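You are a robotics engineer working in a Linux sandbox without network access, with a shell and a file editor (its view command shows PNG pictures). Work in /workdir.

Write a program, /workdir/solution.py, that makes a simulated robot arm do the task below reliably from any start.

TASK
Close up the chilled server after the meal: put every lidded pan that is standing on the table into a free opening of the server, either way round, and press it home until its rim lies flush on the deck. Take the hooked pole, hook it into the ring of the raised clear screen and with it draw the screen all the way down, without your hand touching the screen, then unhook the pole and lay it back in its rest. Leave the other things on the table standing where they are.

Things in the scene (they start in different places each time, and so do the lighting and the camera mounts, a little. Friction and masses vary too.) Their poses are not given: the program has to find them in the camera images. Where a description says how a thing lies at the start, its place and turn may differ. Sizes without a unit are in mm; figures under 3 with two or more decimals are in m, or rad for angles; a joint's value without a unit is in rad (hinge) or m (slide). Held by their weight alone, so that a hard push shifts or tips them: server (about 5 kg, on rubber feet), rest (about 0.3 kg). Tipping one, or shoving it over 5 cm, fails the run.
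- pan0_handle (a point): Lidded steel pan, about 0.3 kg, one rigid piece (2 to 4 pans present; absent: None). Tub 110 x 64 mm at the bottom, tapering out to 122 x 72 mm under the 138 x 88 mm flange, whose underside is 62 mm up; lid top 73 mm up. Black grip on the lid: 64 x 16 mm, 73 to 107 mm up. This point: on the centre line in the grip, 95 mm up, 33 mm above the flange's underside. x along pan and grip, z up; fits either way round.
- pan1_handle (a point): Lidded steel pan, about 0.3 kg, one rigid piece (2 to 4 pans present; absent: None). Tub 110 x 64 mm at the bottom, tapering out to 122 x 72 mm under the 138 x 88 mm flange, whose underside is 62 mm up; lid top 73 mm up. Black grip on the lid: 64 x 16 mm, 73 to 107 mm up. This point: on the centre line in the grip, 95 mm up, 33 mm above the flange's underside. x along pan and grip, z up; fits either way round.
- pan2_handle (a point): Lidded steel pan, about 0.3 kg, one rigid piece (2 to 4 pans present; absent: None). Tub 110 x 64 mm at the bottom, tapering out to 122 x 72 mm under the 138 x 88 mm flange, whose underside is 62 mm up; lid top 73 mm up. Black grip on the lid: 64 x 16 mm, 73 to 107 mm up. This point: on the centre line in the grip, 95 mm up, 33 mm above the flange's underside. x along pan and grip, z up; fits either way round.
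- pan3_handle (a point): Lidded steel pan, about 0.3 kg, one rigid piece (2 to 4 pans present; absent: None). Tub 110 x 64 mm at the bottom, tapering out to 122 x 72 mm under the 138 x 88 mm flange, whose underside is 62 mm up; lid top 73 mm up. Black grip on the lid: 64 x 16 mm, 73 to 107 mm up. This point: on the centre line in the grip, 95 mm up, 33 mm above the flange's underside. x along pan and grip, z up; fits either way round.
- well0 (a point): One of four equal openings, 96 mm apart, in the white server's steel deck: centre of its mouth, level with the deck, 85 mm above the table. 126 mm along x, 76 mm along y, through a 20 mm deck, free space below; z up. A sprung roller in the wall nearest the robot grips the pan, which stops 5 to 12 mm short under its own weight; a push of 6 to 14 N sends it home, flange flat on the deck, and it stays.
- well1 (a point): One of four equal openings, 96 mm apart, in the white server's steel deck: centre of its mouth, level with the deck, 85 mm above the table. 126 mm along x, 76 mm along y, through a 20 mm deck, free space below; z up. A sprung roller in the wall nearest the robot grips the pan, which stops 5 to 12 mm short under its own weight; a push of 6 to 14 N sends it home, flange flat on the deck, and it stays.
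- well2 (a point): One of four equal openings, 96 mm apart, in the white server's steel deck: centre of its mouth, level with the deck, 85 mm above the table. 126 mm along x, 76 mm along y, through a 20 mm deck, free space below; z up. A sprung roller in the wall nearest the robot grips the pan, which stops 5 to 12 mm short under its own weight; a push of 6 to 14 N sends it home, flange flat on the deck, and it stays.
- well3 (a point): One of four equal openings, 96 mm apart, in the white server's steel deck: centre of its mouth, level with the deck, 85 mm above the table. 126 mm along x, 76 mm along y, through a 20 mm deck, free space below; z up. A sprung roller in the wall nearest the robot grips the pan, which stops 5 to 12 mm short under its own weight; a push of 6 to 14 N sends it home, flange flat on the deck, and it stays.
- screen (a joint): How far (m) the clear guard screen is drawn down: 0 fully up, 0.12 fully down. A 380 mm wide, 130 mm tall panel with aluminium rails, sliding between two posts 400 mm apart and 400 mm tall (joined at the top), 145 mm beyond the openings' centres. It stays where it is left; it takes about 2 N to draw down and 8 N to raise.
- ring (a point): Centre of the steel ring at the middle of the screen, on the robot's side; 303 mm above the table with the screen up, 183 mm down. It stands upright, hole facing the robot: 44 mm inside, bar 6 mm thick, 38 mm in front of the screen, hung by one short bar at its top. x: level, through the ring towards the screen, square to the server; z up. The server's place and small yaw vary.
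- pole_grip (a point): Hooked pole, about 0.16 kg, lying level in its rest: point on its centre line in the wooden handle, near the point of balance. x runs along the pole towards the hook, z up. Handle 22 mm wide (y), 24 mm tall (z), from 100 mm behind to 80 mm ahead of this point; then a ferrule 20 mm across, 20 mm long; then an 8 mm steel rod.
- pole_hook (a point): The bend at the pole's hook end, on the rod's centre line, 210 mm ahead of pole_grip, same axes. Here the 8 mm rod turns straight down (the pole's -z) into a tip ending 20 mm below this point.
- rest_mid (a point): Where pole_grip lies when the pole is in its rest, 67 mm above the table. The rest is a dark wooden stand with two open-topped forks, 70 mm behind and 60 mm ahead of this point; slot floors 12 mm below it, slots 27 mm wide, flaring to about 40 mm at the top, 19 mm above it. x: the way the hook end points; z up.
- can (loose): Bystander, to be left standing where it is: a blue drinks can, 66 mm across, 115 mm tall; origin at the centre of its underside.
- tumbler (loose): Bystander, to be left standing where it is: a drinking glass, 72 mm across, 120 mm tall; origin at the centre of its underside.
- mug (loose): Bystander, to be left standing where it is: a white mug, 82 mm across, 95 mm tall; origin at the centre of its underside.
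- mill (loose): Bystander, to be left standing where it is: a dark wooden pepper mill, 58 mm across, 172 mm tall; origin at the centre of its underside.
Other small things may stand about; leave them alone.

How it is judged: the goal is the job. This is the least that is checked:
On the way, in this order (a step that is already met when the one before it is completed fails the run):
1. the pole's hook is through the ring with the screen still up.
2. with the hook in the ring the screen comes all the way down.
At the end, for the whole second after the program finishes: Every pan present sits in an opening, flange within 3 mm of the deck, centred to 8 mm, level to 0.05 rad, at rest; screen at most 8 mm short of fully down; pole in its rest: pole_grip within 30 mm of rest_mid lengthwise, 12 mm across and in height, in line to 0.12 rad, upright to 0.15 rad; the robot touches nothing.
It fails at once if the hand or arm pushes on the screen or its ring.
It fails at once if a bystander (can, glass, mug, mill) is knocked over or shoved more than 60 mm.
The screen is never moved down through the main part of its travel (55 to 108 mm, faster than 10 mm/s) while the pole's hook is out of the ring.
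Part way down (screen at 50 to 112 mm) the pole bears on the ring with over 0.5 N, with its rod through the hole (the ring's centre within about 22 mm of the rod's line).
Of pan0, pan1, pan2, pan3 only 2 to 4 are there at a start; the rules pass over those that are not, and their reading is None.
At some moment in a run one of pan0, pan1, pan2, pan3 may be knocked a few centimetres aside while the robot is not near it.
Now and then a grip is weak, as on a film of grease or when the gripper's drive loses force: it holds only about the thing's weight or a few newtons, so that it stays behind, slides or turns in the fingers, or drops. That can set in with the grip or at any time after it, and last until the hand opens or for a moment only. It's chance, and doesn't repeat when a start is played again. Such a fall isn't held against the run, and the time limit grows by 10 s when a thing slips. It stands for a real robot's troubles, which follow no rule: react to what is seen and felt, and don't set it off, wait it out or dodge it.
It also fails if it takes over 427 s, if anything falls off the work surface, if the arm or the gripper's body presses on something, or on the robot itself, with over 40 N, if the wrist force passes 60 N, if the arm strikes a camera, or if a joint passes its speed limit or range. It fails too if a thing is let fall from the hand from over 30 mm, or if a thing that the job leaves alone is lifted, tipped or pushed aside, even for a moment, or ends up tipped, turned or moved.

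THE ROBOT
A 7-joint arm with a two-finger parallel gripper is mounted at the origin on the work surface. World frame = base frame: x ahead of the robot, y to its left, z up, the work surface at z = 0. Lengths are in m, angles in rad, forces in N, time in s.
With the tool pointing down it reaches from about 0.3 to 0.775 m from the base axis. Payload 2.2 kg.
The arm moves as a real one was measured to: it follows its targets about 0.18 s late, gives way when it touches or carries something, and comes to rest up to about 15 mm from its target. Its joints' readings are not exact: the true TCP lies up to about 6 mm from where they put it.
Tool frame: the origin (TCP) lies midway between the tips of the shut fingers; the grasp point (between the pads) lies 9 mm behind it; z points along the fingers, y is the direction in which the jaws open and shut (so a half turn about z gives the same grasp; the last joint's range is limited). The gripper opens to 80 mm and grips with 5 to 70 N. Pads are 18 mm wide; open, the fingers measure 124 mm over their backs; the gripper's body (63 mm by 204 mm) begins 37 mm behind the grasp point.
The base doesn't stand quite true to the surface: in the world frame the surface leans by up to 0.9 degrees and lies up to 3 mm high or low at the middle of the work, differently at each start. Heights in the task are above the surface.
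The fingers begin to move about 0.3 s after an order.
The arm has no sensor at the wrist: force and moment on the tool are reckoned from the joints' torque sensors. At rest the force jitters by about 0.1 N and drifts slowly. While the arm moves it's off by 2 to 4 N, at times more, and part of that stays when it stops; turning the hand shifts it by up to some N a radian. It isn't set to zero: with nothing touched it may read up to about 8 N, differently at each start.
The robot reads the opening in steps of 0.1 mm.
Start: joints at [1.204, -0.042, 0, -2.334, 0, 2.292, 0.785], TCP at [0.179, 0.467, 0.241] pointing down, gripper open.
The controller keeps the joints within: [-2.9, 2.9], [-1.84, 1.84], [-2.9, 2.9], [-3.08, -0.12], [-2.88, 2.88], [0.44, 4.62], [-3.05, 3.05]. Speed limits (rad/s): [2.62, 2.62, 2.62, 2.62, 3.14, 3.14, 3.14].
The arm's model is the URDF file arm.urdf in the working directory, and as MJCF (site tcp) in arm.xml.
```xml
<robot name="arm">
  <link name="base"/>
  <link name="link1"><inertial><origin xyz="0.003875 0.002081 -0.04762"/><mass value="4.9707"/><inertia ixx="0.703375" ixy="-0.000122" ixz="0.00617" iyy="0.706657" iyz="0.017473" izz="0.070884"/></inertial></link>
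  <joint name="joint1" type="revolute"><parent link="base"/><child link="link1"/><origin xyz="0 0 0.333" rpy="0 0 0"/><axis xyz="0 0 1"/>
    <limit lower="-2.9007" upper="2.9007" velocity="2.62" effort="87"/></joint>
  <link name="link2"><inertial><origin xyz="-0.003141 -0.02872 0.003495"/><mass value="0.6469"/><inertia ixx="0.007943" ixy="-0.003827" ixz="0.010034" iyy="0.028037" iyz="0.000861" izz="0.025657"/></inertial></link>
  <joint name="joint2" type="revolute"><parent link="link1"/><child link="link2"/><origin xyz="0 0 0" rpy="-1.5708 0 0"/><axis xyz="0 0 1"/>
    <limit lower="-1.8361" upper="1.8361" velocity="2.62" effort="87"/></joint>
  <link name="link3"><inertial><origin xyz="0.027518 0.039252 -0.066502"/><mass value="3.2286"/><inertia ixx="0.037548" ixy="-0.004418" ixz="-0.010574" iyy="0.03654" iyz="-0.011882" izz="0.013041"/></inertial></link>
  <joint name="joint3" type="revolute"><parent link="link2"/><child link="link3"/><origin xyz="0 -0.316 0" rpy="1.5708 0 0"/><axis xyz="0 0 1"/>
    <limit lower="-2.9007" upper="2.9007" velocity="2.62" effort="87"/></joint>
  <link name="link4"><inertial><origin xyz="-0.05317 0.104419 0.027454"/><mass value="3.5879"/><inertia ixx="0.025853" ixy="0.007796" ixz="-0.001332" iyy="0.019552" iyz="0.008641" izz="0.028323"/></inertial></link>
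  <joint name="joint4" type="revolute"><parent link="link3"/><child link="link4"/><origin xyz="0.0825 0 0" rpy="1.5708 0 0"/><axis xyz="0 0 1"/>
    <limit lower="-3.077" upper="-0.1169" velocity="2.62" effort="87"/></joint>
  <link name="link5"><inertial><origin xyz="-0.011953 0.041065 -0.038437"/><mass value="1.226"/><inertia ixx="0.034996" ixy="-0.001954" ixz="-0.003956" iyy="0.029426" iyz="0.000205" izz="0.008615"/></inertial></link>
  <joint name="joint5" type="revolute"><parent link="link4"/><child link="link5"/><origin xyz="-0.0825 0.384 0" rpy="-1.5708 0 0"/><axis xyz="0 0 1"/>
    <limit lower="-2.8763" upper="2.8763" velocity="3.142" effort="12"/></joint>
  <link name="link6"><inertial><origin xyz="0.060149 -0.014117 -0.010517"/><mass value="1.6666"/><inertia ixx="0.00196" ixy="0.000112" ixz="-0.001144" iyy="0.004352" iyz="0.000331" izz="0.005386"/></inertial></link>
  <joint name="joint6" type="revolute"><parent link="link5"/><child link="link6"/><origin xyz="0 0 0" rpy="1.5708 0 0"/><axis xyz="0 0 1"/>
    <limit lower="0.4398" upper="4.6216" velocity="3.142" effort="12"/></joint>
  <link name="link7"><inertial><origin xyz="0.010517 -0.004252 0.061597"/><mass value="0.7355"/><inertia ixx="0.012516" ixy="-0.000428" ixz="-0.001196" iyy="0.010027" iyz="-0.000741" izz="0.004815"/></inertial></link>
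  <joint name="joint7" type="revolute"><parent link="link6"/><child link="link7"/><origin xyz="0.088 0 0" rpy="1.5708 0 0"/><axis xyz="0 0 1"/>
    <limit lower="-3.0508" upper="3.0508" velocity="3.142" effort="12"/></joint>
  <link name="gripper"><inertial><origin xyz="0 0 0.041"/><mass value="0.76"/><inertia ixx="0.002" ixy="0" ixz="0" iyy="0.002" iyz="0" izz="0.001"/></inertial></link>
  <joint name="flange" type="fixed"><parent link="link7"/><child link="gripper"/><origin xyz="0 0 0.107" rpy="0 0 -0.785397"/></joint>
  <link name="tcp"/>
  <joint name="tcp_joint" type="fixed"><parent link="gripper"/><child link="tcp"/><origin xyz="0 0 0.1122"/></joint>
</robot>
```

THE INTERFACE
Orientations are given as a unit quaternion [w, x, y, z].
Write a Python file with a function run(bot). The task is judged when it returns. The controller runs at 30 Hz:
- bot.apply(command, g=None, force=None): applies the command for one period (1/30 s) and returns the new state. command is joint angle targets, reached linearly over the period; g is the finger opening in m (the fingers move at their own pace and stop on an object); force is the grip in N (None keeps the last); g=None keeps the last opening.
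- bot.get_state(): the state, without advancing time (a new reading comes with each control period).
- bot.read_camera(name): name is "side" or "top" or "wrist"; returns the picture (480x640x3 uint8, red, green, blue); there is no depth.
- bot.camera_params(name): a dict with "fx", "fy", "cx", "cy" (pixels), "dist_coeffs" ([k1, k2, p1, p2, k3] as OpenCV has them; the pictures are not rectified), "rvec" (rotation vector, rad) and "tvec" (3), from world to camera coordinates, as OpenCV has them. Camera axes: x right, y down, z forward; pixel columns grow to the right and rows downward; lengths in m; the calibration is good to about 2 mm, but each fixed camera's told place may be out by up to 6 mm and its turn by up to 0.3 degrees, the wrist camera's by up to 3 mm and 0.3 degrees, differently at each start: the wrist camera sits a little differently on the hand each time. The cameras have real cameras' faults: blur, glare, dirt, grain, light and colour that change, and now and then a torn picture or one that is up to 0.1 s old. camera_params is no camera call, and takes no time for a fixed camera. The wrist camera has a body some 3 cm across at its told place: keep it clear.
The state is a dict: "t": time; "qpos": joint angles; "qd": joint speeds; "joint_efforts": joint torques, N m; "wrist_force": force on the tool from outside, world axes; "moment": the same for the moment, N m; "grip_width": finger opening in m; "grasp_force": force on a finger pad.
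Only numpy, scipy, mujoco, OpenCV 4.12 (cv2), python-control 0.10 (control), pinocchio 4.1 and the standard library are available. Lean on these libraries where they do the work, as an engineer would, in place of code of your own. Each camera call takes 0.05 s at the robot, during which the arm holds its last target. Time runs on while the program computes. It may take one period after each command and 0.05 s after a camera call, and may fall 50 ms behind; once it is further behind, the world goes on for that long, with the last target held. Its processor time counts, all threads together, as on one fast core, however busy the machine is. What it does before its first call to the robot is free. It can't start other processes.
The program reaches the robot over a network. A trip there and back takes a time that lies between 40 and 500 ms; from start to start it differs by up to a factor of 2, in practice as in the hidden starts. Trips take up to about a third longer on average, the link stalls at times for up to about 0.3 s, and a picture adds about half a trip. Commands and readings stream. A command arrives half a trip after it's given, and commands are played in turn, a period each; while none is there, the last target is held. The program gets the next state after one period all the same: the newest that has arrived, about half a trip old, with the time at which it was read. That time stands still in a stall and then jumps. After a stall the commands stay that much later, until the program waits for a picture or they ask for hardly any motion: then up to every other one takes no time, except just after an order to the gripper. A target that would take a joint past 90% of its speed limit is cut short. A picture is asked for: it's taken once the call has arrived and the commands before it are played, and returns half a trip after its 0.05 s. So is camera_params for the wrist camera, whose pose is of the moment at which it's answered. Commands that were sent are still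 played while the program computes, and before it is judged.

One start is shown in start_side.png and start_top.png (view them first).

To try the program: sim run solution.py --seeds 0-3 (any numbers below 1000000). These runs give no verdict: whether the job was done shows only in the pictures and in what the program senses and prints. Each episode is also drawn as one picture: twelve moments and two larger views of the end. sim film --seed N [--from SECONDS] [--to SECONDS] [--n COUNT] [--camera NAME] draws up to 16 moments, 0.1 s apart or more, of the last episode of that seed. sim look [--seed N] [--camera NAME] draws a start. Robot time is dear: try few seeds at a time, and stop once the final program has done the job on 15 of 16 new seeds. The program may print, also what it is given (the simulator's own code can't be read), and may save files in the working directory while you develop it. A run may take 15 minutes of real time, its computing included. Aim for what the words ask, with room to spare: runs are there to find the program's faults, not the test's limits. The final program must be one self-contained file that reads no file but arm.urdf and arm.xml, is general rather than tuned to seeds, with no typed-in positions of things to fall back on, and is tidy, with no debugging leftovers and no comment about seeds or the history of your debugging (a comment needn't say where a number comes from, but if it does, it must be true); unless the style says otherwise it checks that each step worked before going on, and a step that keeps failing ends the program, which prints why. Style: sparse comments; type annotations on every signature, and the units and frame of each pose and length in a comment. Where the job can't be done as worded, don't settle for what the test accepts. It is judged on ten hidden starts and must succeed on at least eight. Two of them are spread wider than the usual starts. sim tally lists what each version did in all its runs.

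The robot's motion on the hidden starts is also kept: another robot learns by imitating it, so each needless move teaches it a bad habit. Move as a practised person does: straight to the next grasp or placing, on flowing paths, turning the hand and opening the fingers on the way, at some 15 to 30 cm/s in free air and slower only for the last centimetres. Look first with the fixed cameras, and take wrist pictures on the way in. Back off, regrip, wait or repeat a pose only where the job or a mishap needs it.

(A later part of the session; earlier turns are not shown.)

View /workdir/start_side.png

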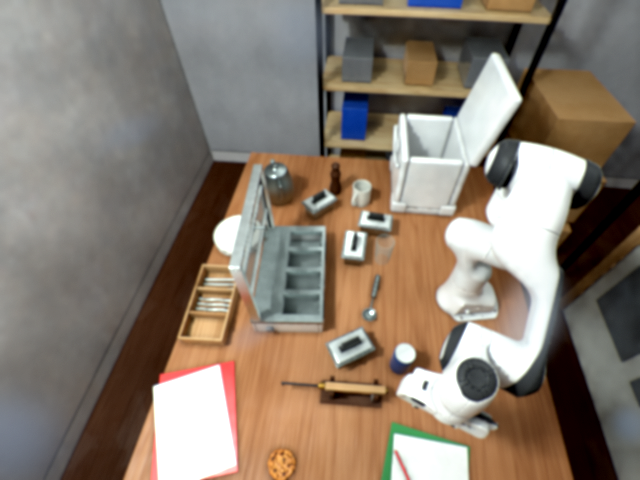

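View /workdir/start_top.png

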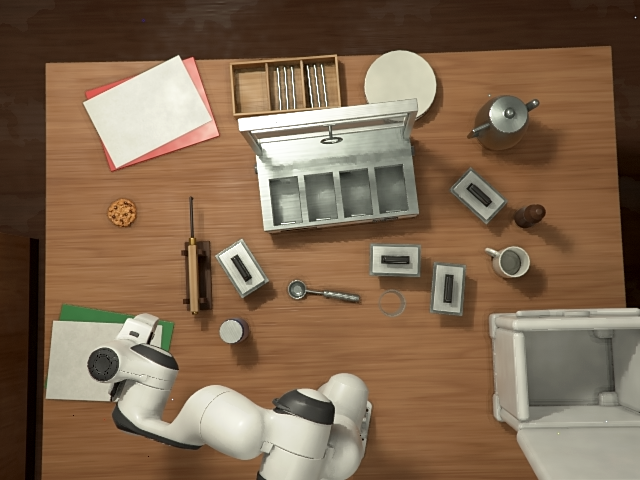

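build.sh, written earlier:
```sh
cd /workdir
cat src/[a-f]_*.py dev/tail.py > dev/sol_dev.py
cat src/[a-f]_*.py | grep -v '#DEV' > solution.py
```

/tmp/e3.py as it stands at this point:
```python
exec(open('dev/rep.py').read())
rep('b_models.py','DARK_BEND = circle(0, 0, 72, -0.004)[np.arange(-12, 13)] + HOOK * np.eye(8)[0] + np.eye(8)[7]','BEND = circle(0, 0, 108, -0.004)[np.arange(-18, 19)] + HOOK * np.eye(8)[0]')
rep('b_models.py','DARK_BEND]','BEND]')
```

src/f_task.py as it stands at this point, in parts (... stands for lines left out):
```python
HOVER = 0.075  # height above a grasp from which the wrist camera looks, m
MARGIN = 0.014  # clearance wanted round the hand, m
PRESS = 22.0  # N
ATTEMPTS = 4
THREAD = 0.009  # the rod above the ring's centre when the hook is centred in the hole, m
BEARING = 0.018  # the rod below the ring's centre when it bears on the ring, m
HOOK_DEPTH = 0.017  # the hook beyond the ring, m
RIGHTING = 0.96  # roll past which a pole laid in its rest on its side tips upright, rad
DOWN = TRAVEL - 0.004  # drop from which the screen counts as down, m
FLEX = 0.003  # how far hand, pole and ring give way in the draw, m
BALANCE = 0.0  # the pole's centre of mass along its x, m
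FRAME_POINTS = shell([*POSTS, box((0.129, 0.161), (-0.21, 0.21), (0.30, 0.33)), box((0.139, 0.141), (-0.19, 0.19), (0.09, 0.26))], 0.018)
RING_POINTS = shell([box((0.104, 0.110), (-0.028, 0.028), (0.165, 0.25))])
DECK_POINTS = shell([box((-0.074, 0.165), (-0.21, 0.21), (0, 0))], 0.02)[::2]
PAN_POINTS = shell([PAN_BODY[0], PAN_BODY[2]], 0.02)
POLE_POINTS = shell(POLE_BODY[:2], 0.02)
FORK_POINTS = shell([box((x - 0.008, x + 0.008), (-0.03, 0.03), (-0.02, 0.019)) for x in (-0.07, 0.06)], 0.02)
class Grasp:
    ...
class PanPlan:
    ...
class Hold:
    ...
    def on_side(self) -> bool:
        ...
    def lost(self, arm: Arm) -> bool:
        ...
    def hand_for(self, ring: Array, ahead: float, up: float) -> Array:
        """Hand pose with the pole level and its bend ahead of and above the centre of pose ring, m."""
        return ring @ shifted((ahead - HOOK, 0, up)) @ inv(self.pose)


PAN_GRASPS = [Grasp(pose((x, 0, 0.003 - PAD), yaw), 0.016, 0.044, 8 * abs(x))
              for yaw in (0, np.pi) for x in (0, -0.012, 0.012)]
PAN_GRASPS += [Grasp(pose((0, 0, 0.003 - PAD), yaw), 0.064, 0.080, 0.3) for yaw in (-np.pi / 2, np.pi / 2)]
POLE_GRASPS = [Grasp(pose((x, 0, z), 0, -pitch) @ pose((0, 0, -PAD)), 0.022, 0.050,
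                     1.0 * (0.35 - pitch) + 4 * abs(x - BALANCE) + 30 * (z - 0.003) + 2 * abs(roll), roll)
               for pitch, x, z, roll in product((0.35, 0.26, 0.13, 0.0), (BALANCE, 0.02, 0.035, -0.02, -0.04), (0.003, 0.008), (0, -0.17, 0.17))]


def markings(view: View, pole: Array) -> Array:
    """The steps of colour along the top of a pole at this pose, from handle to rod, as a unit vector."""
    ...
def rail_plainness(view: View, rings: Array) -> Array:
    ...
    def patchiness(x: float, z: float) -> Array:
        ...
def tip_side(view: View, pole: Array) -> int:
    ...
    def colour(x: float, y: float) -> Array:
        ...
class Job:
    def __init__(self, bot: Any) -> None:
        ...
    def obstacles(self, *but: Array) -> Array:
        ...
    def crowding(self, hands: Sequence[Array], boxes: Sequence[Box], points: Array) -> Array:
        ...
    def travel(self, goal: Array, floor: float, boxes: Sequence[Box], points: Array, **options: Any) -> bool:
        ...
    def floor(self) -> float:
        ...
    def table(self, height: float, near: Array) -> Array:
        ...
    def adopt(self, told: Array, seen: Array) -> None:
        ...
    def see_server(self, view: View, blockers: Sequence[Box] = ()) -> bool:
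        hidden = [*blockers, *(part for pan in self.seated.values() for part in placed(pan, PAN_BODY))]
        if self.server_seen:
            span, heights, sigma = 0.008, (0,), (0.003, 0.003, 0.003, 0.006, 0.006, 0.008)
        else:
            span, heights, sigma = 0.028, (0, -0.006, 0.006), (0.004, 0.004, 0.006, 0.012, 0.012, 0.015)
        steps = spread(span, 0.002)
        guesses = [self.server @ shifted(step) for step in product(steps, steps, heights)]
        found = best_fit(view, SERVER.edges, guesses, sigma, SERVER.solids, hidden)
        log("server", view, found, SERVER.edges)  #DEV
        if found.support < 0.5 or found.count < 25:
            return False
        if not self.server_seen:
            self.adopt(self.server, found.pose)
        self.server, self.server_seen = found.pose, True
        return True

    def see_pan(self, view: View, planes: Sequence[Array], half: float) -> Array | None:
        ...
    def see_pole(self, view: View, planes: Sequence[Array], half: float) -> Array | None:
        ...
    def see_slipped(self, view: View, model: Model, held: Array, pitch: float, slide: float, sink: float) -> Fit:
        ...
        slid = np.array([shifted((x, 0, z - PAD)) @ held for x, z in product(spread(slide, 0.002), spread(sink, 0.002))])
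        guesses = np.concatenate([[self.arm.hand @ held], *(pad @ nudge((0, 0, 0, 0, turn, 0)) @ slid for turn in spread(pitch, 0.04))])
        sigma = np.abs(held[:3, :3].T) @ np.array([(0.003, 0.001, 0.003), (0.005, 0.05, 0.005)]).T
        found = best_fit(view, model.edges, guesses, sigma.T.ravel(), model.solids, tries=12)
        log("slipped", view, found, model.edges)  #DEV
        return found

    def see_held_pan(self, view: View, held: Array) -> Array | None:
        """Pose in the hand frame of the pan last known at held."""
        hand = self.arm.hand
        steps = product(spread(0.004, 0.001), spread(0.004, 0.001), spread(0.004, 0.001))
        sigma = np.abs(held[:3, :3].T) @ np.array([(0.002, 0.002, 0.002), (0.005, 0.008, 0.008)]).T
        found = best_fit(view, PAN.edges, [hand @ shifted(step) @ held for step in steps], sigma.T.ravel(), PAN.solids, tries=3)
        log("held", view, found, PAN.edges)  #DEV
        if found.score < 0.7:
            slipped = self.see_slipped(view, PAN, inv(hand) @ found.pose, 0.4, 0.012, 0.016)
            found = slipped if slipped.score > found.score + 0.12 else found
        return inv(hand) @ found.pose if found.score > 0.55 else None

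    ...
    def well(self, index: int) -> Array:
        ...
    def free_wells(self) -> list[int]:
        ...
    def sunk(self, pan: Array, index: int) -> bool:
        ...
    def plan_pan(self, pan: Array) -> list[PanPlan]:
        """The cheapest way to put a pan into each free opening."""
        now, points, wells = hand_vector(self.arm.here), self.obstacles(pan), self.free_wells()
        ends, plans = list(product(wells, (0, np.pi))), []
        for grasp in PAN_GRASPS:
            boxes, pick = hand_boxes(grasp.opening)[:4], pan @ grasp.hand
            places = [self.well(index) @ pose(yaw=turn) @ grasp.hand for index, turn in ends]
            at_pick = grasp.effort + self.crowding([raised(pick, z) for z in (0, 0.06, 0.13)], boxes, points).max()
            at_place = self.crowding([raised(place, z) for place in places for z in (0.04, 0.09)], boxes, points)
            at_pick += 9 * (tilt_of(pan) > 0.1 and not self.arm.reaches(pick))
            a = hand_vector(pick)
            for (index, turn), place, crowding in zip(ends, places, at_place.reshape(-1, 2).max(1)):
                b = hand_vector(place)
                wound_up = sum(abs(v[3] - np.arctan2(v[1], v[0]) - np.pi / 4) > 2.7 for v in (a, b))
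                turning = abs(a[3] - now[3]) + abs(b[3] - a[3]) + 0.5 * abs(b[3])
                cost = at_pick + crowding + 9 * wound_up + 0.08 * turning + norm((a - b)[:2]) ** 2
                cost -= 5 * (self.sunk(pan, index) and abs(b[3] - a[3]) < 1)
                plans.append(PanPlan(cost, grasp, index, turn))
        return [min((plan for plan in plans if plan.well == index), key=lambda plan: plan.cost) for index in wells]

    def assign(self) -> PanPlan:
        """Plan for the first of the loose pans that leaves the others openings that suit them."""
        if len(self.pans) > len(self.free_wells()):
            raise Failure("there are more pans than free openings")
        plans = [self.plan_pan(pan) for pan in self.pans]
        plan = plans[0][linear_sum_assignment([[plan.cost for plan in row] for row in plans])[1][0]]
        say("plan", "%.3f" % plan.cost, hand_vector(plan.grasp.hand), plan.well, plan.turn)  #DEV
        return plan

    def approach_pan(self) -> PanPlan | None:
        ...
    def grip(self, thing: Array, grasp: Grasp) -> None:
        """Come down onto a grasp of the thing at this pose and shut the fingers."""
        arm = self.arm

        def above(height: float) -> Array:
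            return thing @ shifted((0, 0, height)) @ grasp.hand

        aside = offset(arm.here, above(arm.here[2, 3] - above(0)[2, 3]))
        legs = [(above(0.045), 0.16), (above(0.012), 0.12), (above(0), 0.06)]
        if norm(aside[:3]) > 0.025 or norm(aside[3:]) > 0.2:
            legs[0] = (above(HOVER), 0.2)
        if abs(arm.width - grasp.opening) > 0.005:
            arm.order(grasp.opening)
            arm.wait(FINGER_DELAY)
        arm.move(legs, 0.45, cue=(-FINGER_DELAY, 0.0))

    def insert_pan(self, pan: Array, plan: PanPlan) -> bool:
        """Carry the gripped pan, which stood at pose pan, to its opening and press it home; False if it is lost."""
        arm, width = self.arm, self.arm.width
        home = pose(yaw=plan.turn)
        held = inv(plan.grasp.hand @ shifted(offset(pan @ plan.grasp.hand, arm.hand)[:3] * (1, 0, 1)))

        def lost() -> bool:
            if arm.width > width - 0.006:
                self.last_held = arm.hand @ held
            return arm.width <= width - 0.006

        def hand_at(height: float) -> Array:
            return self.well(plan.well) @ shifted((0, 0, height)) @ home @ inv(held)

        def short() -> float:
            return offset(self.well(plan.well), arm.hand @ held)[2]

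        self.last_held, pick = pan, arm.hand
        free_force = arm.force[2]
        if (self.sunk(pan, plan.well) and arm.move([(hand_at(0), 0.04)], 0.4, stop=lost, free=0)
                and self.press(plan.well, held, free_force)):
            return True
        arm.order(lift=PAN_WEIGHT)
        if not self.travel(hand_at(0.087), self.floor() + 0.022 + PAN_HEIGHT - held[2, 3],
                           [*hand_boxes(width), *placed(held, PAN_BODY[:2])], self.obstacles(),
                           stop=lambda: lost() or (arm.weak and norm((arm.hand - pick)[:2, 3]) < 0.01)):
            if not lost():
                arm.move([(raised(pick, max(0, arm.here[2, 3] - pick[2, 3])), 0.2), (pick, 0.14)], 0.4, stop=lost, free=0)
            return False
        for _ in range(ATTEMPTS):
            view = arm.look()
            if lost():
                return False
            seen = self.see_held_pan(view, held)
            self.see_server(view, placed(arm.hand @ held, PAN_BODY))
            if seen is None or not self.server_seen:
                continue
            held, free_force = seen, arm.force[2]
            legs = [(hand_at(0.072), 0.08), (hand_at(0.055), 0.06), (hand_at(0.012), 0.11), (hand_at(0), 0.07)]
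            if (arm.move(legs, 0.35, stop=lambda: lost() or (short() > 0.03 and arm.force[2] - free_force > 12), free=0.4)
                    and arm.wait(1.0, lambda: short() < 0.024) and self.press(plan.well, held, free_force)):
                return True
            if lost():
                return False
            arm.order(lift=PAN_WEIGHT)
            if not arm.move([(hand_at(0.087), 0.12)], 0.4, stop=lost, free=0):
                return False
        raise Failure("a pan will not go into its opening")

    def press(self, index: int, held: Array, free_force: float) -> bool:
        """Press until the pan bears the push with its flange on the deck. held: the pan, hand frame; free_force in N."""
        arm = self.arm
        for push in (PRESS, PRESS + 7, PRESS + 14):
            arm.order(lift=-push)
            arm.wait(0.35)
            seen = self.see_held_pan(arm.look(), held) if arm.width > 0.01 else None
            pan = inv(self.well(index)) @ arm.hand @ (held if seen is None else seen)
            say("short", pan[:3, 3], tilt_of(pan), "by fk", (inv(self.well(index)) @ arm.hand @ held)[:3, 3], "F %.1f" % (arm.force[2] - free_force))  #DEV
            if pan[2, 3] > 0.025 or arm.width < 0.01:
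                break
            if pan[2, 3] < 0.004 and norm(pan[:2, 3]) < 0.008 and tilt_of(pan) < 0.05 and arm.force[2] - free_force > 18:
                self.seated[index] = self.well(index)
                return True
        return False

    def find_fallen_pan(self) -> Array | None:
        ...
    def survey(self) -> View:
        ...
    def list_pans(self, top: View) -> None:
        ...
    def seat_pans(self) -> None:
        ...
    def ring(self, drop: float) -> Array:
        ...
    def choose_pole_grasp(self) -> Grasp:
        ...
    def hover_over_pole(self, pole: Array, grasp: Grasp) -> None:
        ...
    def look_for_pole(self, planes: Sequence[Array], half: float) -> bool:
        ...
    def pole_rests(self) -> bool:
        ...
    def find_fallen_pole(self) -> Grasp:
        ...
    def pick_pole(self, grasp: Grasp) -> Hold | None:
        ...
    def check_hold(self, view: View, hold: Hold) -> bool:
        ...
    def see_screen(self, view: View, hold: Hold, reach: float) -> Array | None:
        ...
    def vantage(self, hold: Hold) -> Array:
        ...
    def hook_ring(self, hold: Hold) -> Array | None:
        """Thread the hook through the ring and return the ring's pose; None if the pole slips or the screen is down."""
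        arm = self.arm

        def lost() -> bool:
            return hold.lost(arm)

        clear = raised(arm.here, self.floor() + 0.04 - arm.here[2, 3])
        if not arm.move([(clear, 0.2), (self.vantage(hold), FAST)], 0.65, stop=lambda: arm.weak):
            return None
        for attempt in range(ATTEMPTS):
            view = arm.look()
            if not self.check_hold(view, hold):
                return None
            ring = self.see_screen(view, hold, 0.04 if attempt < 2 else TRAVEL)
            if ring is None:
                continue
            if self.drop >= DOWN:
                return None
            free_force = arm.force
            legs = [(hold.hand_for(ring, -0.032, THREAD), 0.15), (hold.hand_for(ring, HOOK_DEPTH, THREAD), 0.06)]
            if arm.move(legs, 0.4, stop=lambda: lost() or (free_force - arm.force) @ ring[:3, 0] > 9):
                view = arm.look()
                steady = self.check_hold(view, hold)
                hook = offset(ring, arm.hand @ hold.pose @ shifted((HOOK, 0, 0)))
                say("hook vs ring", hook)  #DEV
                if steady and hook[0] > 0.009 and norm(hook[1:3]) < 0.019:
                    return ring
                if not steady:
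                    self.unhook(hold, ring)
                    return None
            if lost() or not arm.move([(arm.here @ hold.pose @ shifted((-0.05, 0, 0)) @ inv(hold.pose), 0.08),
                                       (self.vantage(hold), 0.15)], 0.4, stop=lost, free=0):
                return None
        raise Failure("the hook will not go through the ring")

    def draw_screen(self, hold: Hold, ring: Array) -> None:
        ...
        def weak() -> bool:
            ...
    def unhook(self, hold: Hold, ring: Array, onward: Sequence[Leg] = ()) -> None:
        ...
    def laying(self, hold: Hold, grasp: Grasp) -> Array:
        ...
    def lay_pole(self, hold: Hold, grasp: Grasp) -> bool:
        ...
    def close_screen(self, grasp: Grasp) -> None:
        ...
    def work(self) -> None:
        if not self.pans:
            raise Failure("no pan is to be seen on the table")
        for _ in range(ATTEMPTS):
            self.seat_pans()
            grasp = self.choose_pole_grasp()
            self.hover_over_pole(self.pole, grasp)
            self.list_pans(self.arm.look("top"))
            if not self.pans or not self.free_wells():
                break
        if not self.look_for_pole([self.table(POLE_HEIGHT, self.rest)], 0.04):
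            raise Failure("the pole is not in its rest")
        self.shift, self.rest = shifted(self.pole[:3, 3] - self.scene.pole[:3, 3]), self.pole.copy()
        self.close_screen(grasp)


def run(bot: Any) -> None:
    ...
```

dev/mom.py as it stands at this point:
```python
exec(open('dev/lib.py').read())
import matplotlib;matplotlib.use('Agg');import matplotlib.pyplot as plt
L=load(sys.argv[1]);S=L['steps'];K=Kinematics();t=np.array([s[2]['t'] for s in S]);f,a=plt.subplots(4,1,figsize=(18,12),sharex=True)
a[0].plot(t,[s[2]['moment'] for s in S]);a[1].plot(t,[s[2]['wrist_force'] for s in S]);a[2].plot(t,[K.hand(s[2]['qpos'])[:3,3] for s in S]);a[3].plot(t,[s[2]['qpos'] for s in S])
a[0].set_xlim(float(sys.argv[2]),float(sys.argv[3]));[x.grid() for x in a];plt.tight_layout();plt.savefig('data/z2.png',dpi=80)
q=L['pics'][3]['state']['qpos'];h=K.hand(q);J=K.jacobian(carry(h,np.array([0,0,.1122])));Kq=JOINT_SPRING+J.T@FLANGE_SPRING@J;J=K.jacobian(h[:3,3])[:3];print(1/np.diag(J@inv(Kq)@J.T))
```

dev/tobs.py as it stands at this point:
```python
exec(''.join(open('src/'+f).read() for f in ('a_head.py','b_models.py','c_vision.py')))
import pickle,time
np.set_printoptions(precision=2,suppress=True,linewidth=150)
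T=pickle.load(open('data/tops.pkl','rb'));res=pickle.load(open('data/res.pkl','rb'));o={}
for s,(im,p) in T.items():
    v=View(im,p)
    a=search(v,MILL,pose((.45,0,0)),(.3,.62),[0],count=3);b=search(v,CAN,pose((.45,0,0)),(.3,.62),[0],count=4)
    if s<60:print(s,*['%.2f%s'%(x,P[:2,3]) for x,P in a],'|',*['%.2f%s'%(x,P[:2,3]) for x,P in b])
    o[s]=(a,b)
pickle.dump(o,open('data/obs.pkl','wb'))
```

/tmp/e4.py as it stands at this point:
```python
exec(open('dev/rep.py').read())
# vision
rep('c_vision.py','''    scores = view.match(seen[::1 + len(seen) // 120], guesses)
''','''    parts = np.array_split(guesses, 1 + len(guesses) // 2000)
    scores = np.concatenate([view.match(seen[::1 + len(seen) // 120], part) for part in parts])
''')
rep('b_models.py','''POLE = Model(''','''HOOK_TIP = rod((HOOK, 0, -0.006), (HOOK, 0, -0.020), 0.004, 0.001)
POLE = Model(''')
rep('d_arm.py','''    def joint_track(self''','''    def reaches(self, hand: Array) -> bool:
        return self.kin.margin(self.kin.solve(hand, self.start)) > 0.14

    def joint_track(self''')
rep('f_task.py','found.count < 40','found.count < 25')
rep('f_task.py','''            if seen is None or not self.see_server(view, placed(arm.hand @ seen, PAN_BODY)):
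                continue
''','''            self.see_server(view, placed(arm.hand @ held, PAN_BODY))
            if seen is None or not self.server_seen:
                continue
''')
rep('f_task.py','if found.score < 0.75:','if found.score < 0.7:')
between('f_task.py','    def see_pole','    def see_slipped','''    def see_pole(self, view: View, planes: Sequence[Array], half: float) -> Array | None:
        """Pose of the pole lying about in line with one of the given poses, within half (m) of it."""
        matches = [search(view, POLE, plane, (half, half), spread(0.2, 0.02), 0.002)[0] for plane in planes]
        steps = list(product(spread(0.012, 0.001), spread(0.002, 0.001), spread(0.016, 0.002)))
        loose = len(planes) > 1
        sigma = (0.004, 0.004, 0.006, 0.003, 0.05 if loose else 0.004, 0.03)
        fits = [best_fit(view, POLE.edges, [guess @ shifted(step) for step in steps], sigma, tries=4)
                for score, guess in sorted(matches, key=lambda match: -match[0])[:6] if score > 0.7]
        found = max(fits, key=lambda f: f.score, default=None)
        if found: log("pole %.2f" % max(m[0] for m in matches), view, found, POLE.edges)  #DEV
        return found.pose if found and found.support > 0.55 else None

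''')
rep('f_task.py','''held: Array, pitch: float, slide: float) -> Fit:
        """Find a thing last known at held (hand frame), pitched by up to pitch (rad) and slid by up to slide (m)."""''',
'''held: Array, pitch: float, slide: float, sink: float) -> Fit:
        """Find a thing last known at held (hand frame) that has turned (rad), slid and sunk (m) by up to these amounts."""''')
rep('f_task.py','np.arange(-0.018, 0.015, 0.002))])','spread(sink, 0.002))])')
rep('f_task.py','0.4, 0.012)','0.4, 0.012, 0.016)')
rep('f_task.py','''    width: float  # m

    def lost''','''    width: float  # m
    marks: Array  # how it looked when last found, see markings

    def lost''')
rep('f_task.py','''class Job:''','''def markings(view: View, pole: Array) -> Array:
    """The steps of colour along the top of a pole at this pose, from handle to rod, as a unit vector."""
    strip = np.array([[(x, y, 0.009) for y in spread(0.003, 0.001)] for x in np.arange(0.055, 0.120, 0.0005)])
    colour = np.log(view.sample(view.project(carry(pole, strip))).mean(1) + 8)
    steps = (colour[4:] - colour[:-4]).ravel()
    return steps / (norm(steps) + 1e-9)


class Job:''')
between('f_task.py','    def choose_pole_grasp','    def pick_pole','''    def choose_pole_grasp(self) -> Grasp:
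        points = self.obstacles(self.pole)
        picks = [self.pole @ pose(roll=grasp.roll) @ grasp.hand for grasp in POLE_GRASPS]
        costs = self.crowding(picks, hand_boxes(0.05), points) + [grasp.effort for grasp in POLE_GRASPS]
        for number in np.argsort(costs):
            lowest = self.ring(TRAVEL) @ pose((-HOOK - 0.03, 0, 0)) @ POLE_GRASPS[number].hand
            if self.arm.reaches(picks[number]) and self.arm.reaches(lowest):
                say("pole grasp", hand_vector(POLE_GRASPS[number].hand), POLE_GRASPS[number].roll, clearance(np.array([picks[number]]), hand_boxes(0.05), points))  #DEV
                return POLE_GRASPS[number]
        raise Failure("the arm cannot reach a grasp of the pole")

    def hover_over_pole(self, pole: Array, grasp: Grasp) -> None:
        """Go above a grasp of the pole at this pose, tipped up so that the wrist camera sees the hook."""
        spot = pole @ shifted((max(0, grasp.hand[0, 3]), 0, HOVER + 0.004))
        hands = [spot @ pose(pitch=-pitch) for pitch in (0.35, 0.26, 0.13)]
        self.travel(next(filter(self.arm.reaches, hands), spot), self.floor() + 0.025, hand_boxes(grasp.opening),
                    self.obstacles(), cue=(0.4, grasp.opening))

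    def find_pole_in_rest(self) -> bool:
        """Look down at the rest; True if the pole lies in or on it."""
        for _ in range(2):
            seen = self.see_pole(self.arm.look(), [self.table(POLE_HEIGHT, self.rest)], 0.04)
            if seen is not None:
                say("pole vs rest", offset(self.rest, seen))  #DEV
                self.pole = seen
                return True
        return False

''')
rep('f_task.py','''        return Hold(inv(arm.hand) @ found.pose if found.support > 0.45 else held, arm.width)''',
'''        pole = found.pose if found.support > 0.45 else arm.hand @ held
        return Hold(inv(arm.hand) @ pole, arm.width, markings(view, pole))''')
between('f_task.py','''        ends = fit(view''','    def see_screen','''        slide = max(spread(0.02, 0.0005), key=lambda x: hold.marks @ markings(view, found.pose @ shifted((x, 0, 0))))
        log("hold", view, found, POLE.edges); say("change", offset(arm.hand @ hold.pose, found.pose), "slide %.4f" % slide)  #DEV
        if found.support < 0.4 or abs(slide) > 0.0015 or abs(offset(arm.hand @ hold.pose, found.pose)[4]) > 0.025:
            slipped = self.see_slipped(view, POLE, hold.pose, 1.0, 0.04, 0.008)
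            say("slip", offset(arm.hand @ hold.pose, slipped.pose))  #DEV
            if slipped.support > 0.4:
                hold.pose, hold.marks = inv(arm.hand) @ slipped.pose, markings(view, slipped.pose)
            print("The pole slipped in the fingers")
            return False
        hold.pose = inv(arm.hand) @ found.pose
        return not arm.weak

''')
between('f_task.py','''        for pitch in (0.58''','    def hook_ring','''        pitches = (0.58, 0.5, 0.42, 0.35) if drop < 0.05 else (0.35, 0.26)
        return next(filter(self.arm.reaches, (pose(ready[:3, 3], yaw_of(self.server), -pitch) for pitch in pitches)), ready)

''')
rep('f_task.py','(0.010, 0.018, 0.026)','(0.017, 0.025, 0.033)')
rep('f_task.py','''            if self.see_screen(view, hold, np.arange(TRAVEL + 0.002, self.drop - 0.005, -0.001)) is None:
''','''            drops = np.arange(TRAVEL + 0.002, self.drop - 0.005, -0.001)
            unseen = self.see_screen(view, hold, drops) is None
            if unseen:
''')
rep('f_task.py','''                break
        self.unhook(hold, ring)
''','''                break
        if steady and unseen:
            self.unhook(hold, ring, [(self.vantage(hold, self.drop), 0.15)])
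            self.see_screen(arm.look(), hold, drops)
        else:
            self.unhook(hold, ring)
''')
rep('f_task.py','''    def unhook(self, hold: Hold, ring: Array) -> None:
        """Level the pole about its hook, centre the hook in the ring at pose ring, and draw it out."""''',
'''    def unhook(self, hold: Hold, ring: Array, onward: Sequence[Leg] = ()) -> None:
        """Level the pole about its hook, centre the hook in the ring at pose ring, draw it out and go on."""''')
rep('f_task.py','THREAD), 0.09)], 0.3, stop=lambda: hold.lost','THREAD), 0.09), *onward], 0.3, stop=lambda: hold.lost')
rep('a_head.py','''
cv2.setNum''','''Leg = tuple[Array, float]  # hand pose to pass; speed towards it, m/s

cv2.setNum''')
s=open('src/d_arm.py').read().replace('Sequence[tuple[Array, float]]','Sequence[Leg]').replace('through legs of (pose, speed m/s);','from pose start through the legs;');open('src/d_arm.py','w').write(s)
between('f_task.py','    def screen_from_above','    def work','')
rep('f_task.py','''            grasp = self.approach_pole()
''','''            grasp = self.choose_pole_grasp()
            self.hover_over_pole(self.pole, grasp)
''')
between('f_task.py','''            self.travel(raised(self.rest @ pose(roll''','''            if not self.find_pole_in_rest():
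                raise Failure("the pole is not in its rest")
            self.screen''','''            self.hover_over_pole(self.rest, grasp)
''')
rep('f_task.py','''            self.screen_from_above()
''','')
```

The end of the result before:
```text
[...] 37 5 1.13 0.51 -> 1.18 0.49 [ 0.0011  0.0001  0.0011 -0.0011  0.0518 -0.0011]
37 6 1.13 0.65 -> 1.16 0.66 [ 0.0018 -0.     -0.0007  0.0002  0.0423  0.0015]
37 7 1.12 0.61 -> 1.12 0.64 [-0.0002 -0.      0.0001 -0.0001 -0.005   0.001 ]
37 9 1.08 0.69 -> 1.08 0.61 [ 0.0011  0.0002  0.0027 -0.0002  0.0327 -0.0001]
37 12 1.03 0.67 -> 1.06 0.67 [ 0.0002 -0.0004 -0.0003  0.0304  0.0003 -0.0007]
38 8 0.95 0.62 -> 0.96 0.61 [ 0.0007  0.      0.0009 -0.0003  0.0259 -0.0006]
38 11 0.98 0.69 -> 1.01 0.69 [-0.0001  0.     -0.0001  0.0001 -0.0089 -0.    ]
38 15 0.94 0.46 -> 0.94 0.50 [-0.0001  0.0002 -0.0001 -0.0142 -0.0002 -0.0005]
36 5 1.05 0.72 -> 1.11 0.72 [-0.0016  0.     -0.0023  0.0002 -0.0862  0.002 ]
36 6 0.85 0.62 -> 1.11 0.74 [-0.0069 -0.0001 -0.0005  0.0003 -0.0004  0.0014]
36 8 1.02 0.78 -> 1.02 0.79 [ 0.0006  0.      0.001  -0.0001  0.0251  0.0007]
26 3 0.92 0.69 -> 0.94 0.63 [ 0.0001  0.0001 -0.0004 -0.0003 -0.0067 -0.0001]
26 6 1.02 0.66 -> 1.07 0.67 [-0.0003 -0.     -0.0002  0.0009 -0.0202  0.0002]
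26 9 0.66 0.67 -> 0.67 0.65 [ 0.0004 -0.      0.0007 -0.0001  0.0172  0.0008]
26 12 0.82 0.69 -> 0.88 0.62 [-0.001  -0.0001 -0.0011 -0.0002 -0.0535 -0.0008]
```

```bash
cd /workdir && cat > /tmp/e8.py <<'E'
exec(open('dev/rep.py').read())
rep('f_task.py','''held: Array) -> Array | None:
        """Pose in the hand frame of the pan last known at held."""''','''held: Array, doubt: bool) -> Array | None:
        """Pose in the hand frame of the pan last known at held; doubt: it may have turned in the fingers."""''')
rep('f_task.py','if found.score < 0.7:','if doubt or found.score < 0.7:')
rep('f_task.py','found.score + 0.12','found.score + 0.07')
rep('f_task.py','''        for _ in range(ATTEMPTS):
            view = arm.look()
            if lost():
                return False
            seen = self.see_held_pan(view, held)''','''        for attempt in range(ATTEMPTS):
            view = arm.look()
            if lost():
                return False
            seen = self.see_held_pan(view, held, attempt > 0 or arm.weak or tilt_of(pan) > 0.06)''')
rep('f_task.py','self.see_held_pan(arm.look(), held) if','self.see_held_pan(arm.look(), held, push > PRESS) if')
between('f_task.py','''            if (arm.move(legs, 0.35''','''                return True
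            if lost():''','''            lowered = arm.move(legs, 0.35, stop=lambda: lost() or (short() > 0.03 and arm.force[2] - free_force > 12), free=0.4)
            if arm.wait(1.0 if lowered else PERIOD, lambda: short() < 0.024) and self.press(plan.well, held, free_force):
''')
rep('f_task.py','''POLE_GRASPS = [''','''ASKEW_GRASPS = [Grasp(pose((0, 0, 0.003), yaw, pitch) @ pose((0, 0, -PAD)), 0.016, 0.050, 0.1 + abs(pitch) / 2)
                for yaw in (0, np.pi) for pitch in (-0.4, -0.2, 0.2, 0.4)]
POLE_GRASPS = [''')
rep('f_task.py','''        for grasp in PAN_GRASPS:
''','''        askew = tilt_of(pan) > 0.1
        for grasp in PAN_GRASPS + ASKEW_GRASPS * askew:
''')
rep('f_task.py','9 * (tilt_of(pan) > 0.1 and not','9 * (askew and not')
rep('f_task.py','''        say("plan"''','''        if plan.cost > 8:
            raise Failure("there is no room for the hand at a pan")
        say("plan"''')
rep('f_task.py','''        arm = self.arm

        def above(height: float) -> Array:
            return thing @ shifted((0, 0, height)) @ grasp.hand

        aside = offset(arm.here, above(arm.here[2, 3] - above(0)[2, 3]))''','''        arm, pick = self.arm, thing @ grasp.hand
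        upward = np.eye(3)[2] - pick[2, 1] * pick[:3, 1]

        def above(height: float) -> Array:
            return shifted(height * upward / norm(upward)) @ pick

        aside = offset(arm.here, above(arm.here[2, 3] - pick[2, 3]))''')
rep('f_task.py','(above(0), 0.06)','(pick, 0.06)')
rep('f_task.py','Come down onto a grasp of the thing at this pose and shut the fingers.','Come down, square to the jaws, onto a grasp of the thing at this pose, and shut them.')
E
python /tmp/e8.py; cat dev/plot.py; python dev/plot.py 27
```

View /workdir/data/z2.png

```text
exec(open('solution.py').read())
import pickle,sys
import matplotlib;matplotlib.use('Agg');import matplotlib.pyplot as plt
L=pickle.load(open(f'data/s{sys.argv[1]}.pkl','rb'));K=Kinematics();S=L['steps']
t=np.array([s[2]['t'] for s in S]);ref=np.array([hand_vector(K.hand(s[0])) for s in S]);act=np.array([hand_vector(K.hand(s[2]['qpos'])) for s in S])
W=[1,1,1,.2,.2,.2];e=np.array([(lambda d:d[np.argmin(norm(d*W,axis=1))])(act[i]-np.array([np.interp(np.arange(max(0,i-20),i+.1,.1),np.arange(len(S)),c) for c in ref.T]).T) for i in range(len(S))])
f,a=plt.subplots(7,1,figsize=(22,18),sharex=True)
a[0].plot(t,act[:,:3]);a[1].plot(t,e[:,:3]*1e3);a[1].set_ylim(-10,10);a[2].plot(t,e[:,3:]);a[2].set_ylim(-.04,.04);a[3].plot(t,[s[2]['wrist_force'] for s in S]);a[4].plot(t,[s[3] for s in S])
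a[5].plot(t,[s[2]['grip_width']*1e3 for s in S]);a[5].plot(t,[s[2]['grasp_force'] for s in S])
v=[]
for s in S:h=K.hand(s[2]['qpos']);v.append(norm(K.jacobian(h[:3,3])[:3]@s[2]['qd']))
a[6].plot(t,v)
for x in a:
    x.grid()
    for p in L['pics']:x.axvline(p['state']['t'],c='k',lw=.5)
if len(sys.argv)>2:a[0].set_xlim(float(sys.argv[2]),float(sys.argv[3]))
plt.tight_layout();plt.savefig('data/z2.png',dpi=80)
```

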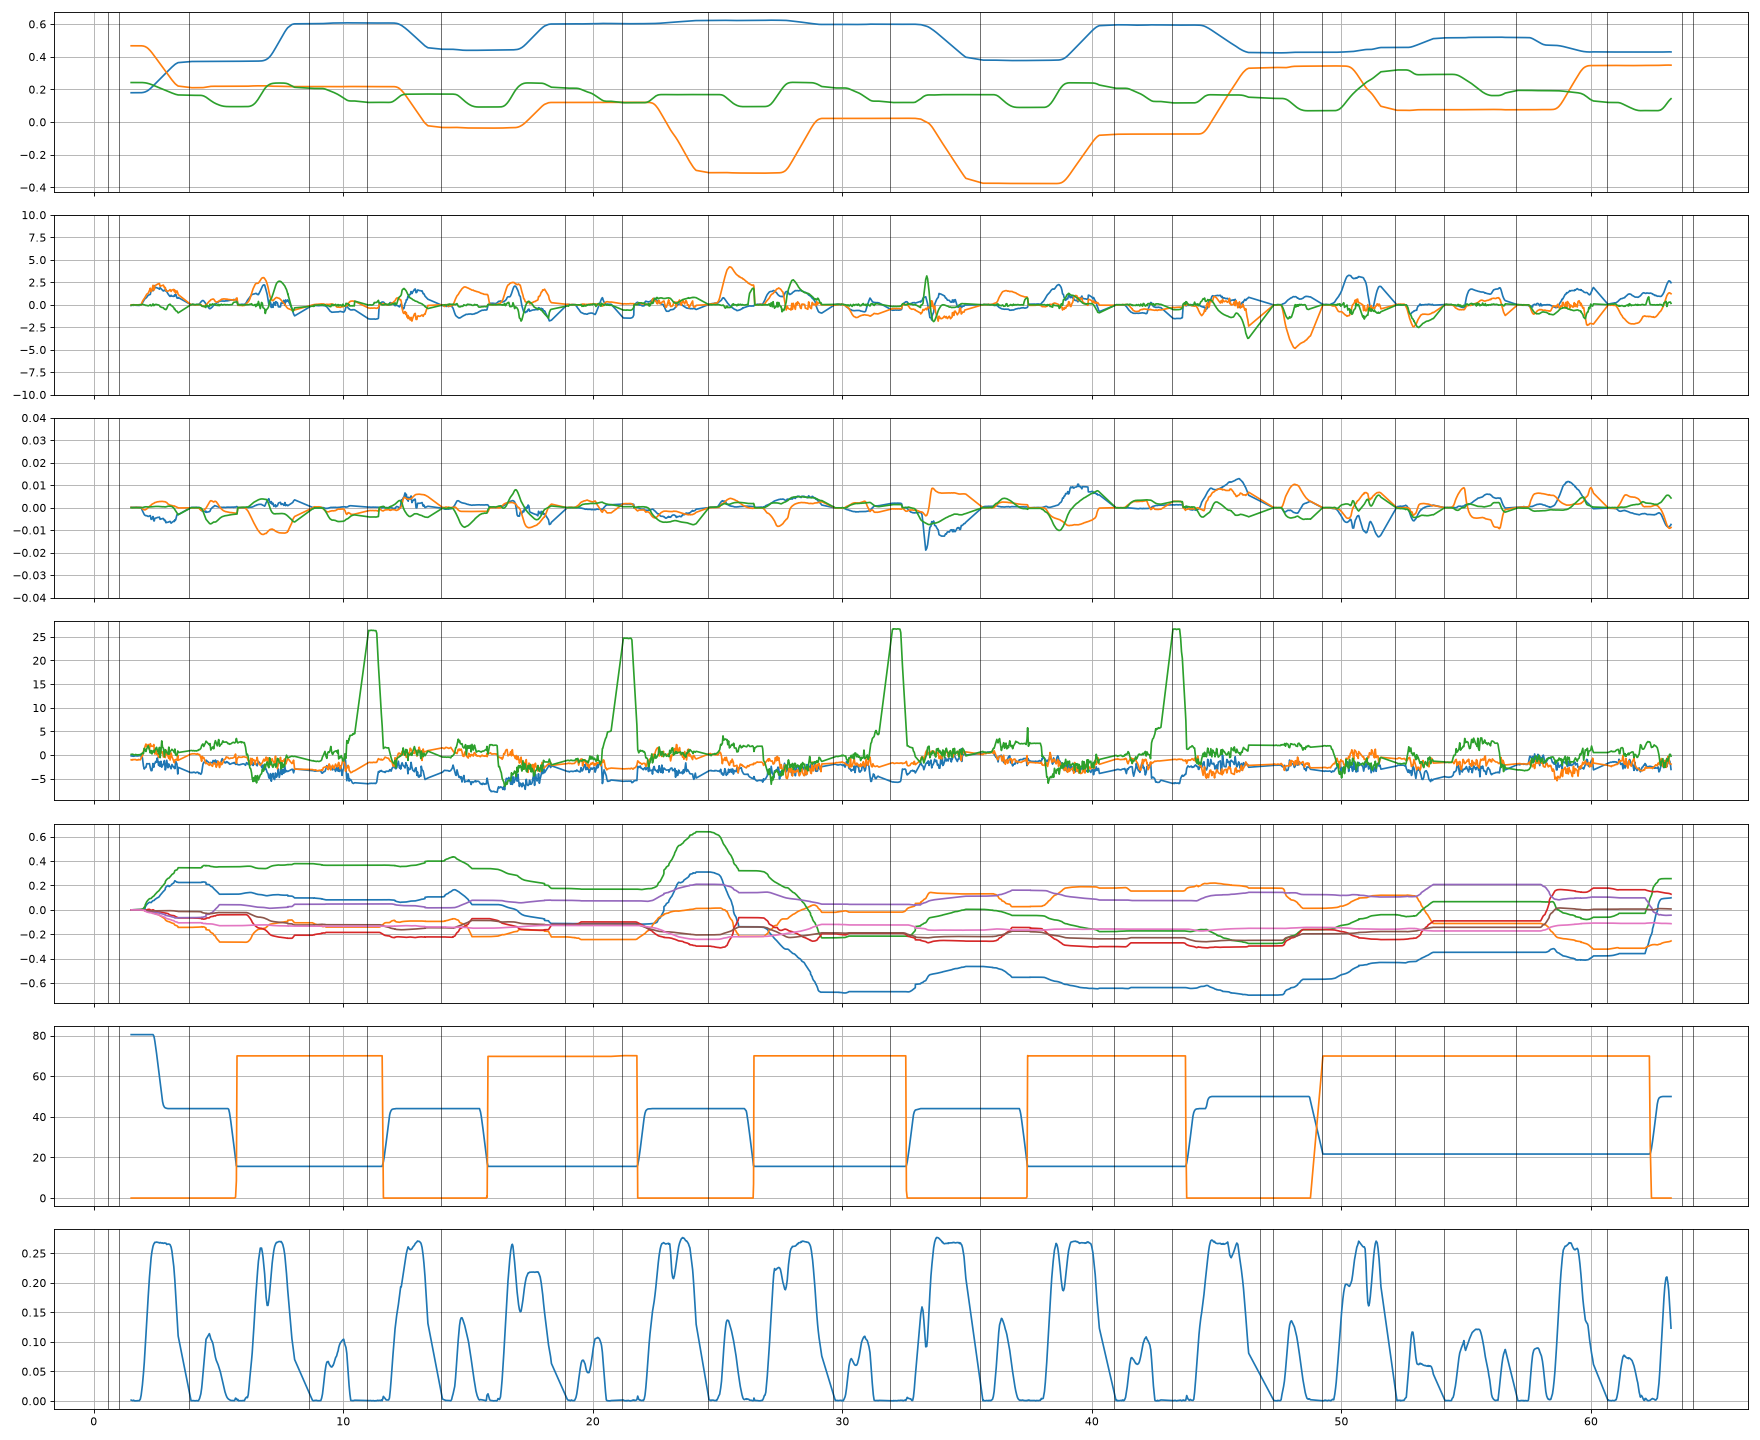

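```bash
cd /workdir && sh build.sh; cat > dev/reach.py <<'E'
exec(open('dev/lib.py').read())
import glob
# spread seen so far
T=pickle.load(open('data/tops.pkl','rb'));print(type(T),len(T),type(T[0]) if isinstance(T,list) else list(T)[:3])
class B:
    def get_state(s):return dict(qpos=[0.6,0.1,0,-2.3,0,2.5,1.2],qd=np.zeros(7),grip_width=.0215,grasp_force=70,wrist_force=np.zeros(3))
    def camera_params(s,n):return dict(rvec=np.zeros(3),tvec=np.zeros(3))
J=Job.__new__(Job);J.arm=arm=Arm(B(),Kinematics());J.drop=0.0
for y,yaw in ((0,0),(.2,-.25),(-.2,.25),(.2,.25),(-.15,-.25)):
  for x in (.44,.47,.50,.53,.6,.66,.7):
    J.server=pose((x,y,.085),yaw);o=[]
    for pitch in (.35,.26,.13,0):
        g=pose((0,0,.003),0,-pitch)@pose((0,0,-PAD));h=Hold(inv(g),.0215,None);J.drop=0
        ok=arm.reaches(J.ring(TRAVEL)@pose((-HOOK-.03,0,0))@g);v=J.vantage(h)
        arm.state['qpos']=arm.kin.solve(v,np.array(B().get_state()['qpos']))
        tr=make_track(v,[(h.hand_for(J.ring(0),-.032,THREAD),.15),(h.hand_for(J.ring(0),.017,THREAD),.06),(h.hand_for(J.ring(.12),.017,-.05),.12),(h.hand_for(J.ring(.12),.017,THREAD),.12),(h.hand_for(J.ring(.12),-.03,THREAD),.1)],.4)
        jt=arm.joint_track(tr);arm.state=B().get_state()
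        o.append('%d v%.2f %s'%(ok,-hand_vector(v)[4],'--- ' if jt is None else '%.2f'%(len(jt)/len(tr))))
    print(x,y,yaw,*o,sep=' | ')
E
python dev/reach.py; python - <<'E'
exec(open('/workdir/dev/lib.py').read())
import glob
for f in sorted(glob.glob('/workdir/data/s*.pkl')):
    L=pickle.load(open(f,'rb'));t=[p for p in L['pics'] if p['name']=='top']
    if len(t)<2 or not any('pole grasp' in l for l in L['text']) or not any(' short' in l for l in L['text']):continue
    sv=search(view_of(t[0]), SERVER, pose((0.57, 0, DECK_HEIGHT)), (0.2, 0.35), np.arange(-0.5, 0.5, 0.025))[0][1]
    print(f[-7:],[round(s,2) for s,p in search(view_of(t[1]), PAN, pose((0.47, 0, PAN_HEIGHT)), (0.32, 0.64), HALF_TURN, count=8) if not inside(sv,CABINET,p[:3,3],.02)][:2],end='; ')
E
```

```text
<class 'dict'> 120 [0, 1, 2]
0.44 | 0 | 0 | 0 v0.35 ---  | 0 v0.26 ---  | 0 v0.13 ---  | 0 v-0.00 1.02
0.47 | 0 | 0 | 0 v0.35 ---  | 0 v0.26 ---  | 0 v0.13 1.02 | 1 v-0.00 1.02
0.5 | 0 | 0 | 0 v0.35 1.02 | 0 v0.35 1.02 | 1 v0.35 1.02 | 1 v0.35 1.02
0.53 | 0 | 0 | 0 v0.50 1.02 | 1 v0.50 1.02 | 1 v0.50 1.02 | 1 v0.42 1.02
0.6 | 0 | 0 | 1 v0.58 1.02 | 1 v0.58 1.02 | 1 v0.58 1.02 | 1 v0.58 1.02
0.66 | 0 | 0 | 1 v0.58 1.02 | 1 v0.58 1.02 | 1 v0.58 1.02 | 1 v0.58 1.02
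0.7 | 0 | 0 | 1 v0.58 1.02 | 1 v0.58 1.02 | 1 v0.58 1.02 | 1 v0.58 1.02
0.44 | 0.2 | -0.25 | 1 v0.58 1.02 | 1 v0.58 1.02 | 1 v0.58 1.02 | 1 v0.58 1.02
0.47 | 0.2 | -0.25 | 1 v0.58 1.02 | 1 v0.58 1.02 | 1 v0.58 1.02 | 1 v0.58 1.02
0.5 | 0.2 | -0.25 | 1 v0.58 1.02 | 1 v0.58 1.02 | 1 v0.58 1.02 | 1 v0.58 1.02
0.53 | 0.2 | -0.25 | 1 v0.58 1.02 | 1 v0.58 1.02 | 1 v0.58 1.02 | 1 v0.58 1.02
0.6 | 0.2 | -0.25 | 1 v0.58 1.02 | 1 v0.58 1.02 | 1 v0.58 1.02 | 1 v0.58 1.02
0.66 | 0.2 | -0.25 | 1 v0.58 1.02 | 1 v0.58 1.02 | 1 v0.58 1.02 | 1 v0.58 1.02
0.7 | 0.2 | -0.25 | 1 v0.58 1.02 | 1 v0.58 1.02 | 1 v0.58 1.02 | 1 v0.58 1.02
0.44 | -0.2 | 0.25 | 1 v0.58 1.02 | 1 v0.58 1.02 | 1 v0.58 1.02 | 1 v0.58 1.02
0.47 | -0.2 | 0.25 | 1 v0.58 1.02 | 1 v0.58 1.02 | 1 v0.58 1.02 | 1 v0.58 1.02
0.5 | -0.2 | 0.25 | 1 v0.58 1.02 | 1 v0.58 1.02 | 1 v0.58 1.02 | 1 v0.58 1.02
0.53 | -0.2 | 0.25 | 1 v0.58 1.02 | 1 v0.58 1.02 | 1 v0.58 1.02 | 1 v0.58 1.02
0.6 | -0.2 | 0.25 | 1 v0.58 1.02 | 1 v0.58 1.02 | 1 v0.58 1.02 | 1 v0.58 1.02
0.66 | -0.2 | 0.25 | 1 v0.58 1.02 | 1 v0.58 1.02 | 1 v0.58 1.02 | 1 v0.58 1.02
0.7 | -0.2 | 0.25 | 1 v0.58 1.02 | 1 v0.58 1.02 | 1 v0.58 1.02 | 1 v0.58 1.02
0.44 | 0.2 | 0.25 | 0 v0.35 ---  | 0 v0.35 1.02 | 0 v0.35 1.02 | 1 v0.35 1.02
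0.47 | 0.2 | 0.25 | 0 v0.42 1.08 | 0 v0.42 1.02 | 1 v0.42 1.02 | 1 v0.42 1.02
0.5 | 0.2 | 0.25 | 1 v0.50 1.02 | 1 v0.50 1.02 | 1 v0.50 1.02 | 1 v0.50 1.02
0.53 | 0.2 | 0.25 | 1 v0.58 1.02 | 1 v0.58 1.02 | 1 v0.58 1.02 | 1 v0.58 1.02
0.6 | 0.2 | 0.25 | 1 v0.58 1.02 | 1 v0.58 1.02 | 1 v0.58 1.02 | 1 v0.58 1.02
0.66 | 0.2 | 0.25 | 1 v0.58 1.02 | 1 v0.58 1.02 | 1 v0.58 1.02 | 1 v0.58 1.02
0.7 | 0.2 | 0.25 | 1 v0.58 1.02 | 1 v0.58 1.02 | 1 v0.58 1.02 | 1 v0.58 1.02
0.44 | -0.15 | -0.25 | 0 v0.35 ---  | 0 v0.26 ---  | 0 v0.13 1.02 | 1 v-0.00 1.02
0.47 | -0.15 | -0.25 | 0 v0.35 ---  | 0 v0.35 1.02 | 1 v0.35 1.02 | 1 v0.35 1.02
0.5 | -0.15 | -0.25 | 0 v0.42 1.02 | 1 v0.42 1.02 | 1 v0.42 1.02 | 1 v0.42 1.02
0.53 | -0.15 | -0.25 | 1 v0.58 1.02 | 1 v0.58 1.02 | 1 v0.58 1.02 | 1 v0.58 1.02
0.6 | -0.15 | -0.25 | 1 v0.58 1.02 | 1 v0.58 1.02 | 1 v0.58 1.02 | 1 v0.58 1.02
0.66 | -0.15 | -0.25 | 1 v0.58 1.02 | 1 v0.58 1.02 | 1 v0.58 1.02 | 1 v0.58 1.02
0.7 | -0.15 | -0.25 | 1 v0.58 1.02 | 1 v0.58 1.02 | 1 v0.58 1.02 | 1 v0.58 1.02
s11.pkl [0.73, 0.64]; s15.pkl [0.67, 0.63]; s19.pkl [0.68]; s20.pkl [0.68, 0.68]; s21.pkl [0.65, 0.62]; s22.pkl [0.68, 0.62]; s23.pkl [0.69, 0.65]; s24.pkl [0.73, 0.63]; s25.pkl [0.69, 0.64]; s27.pkl [0.66, 0.63]; /s8.pkl [0.66, 0.62];
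```

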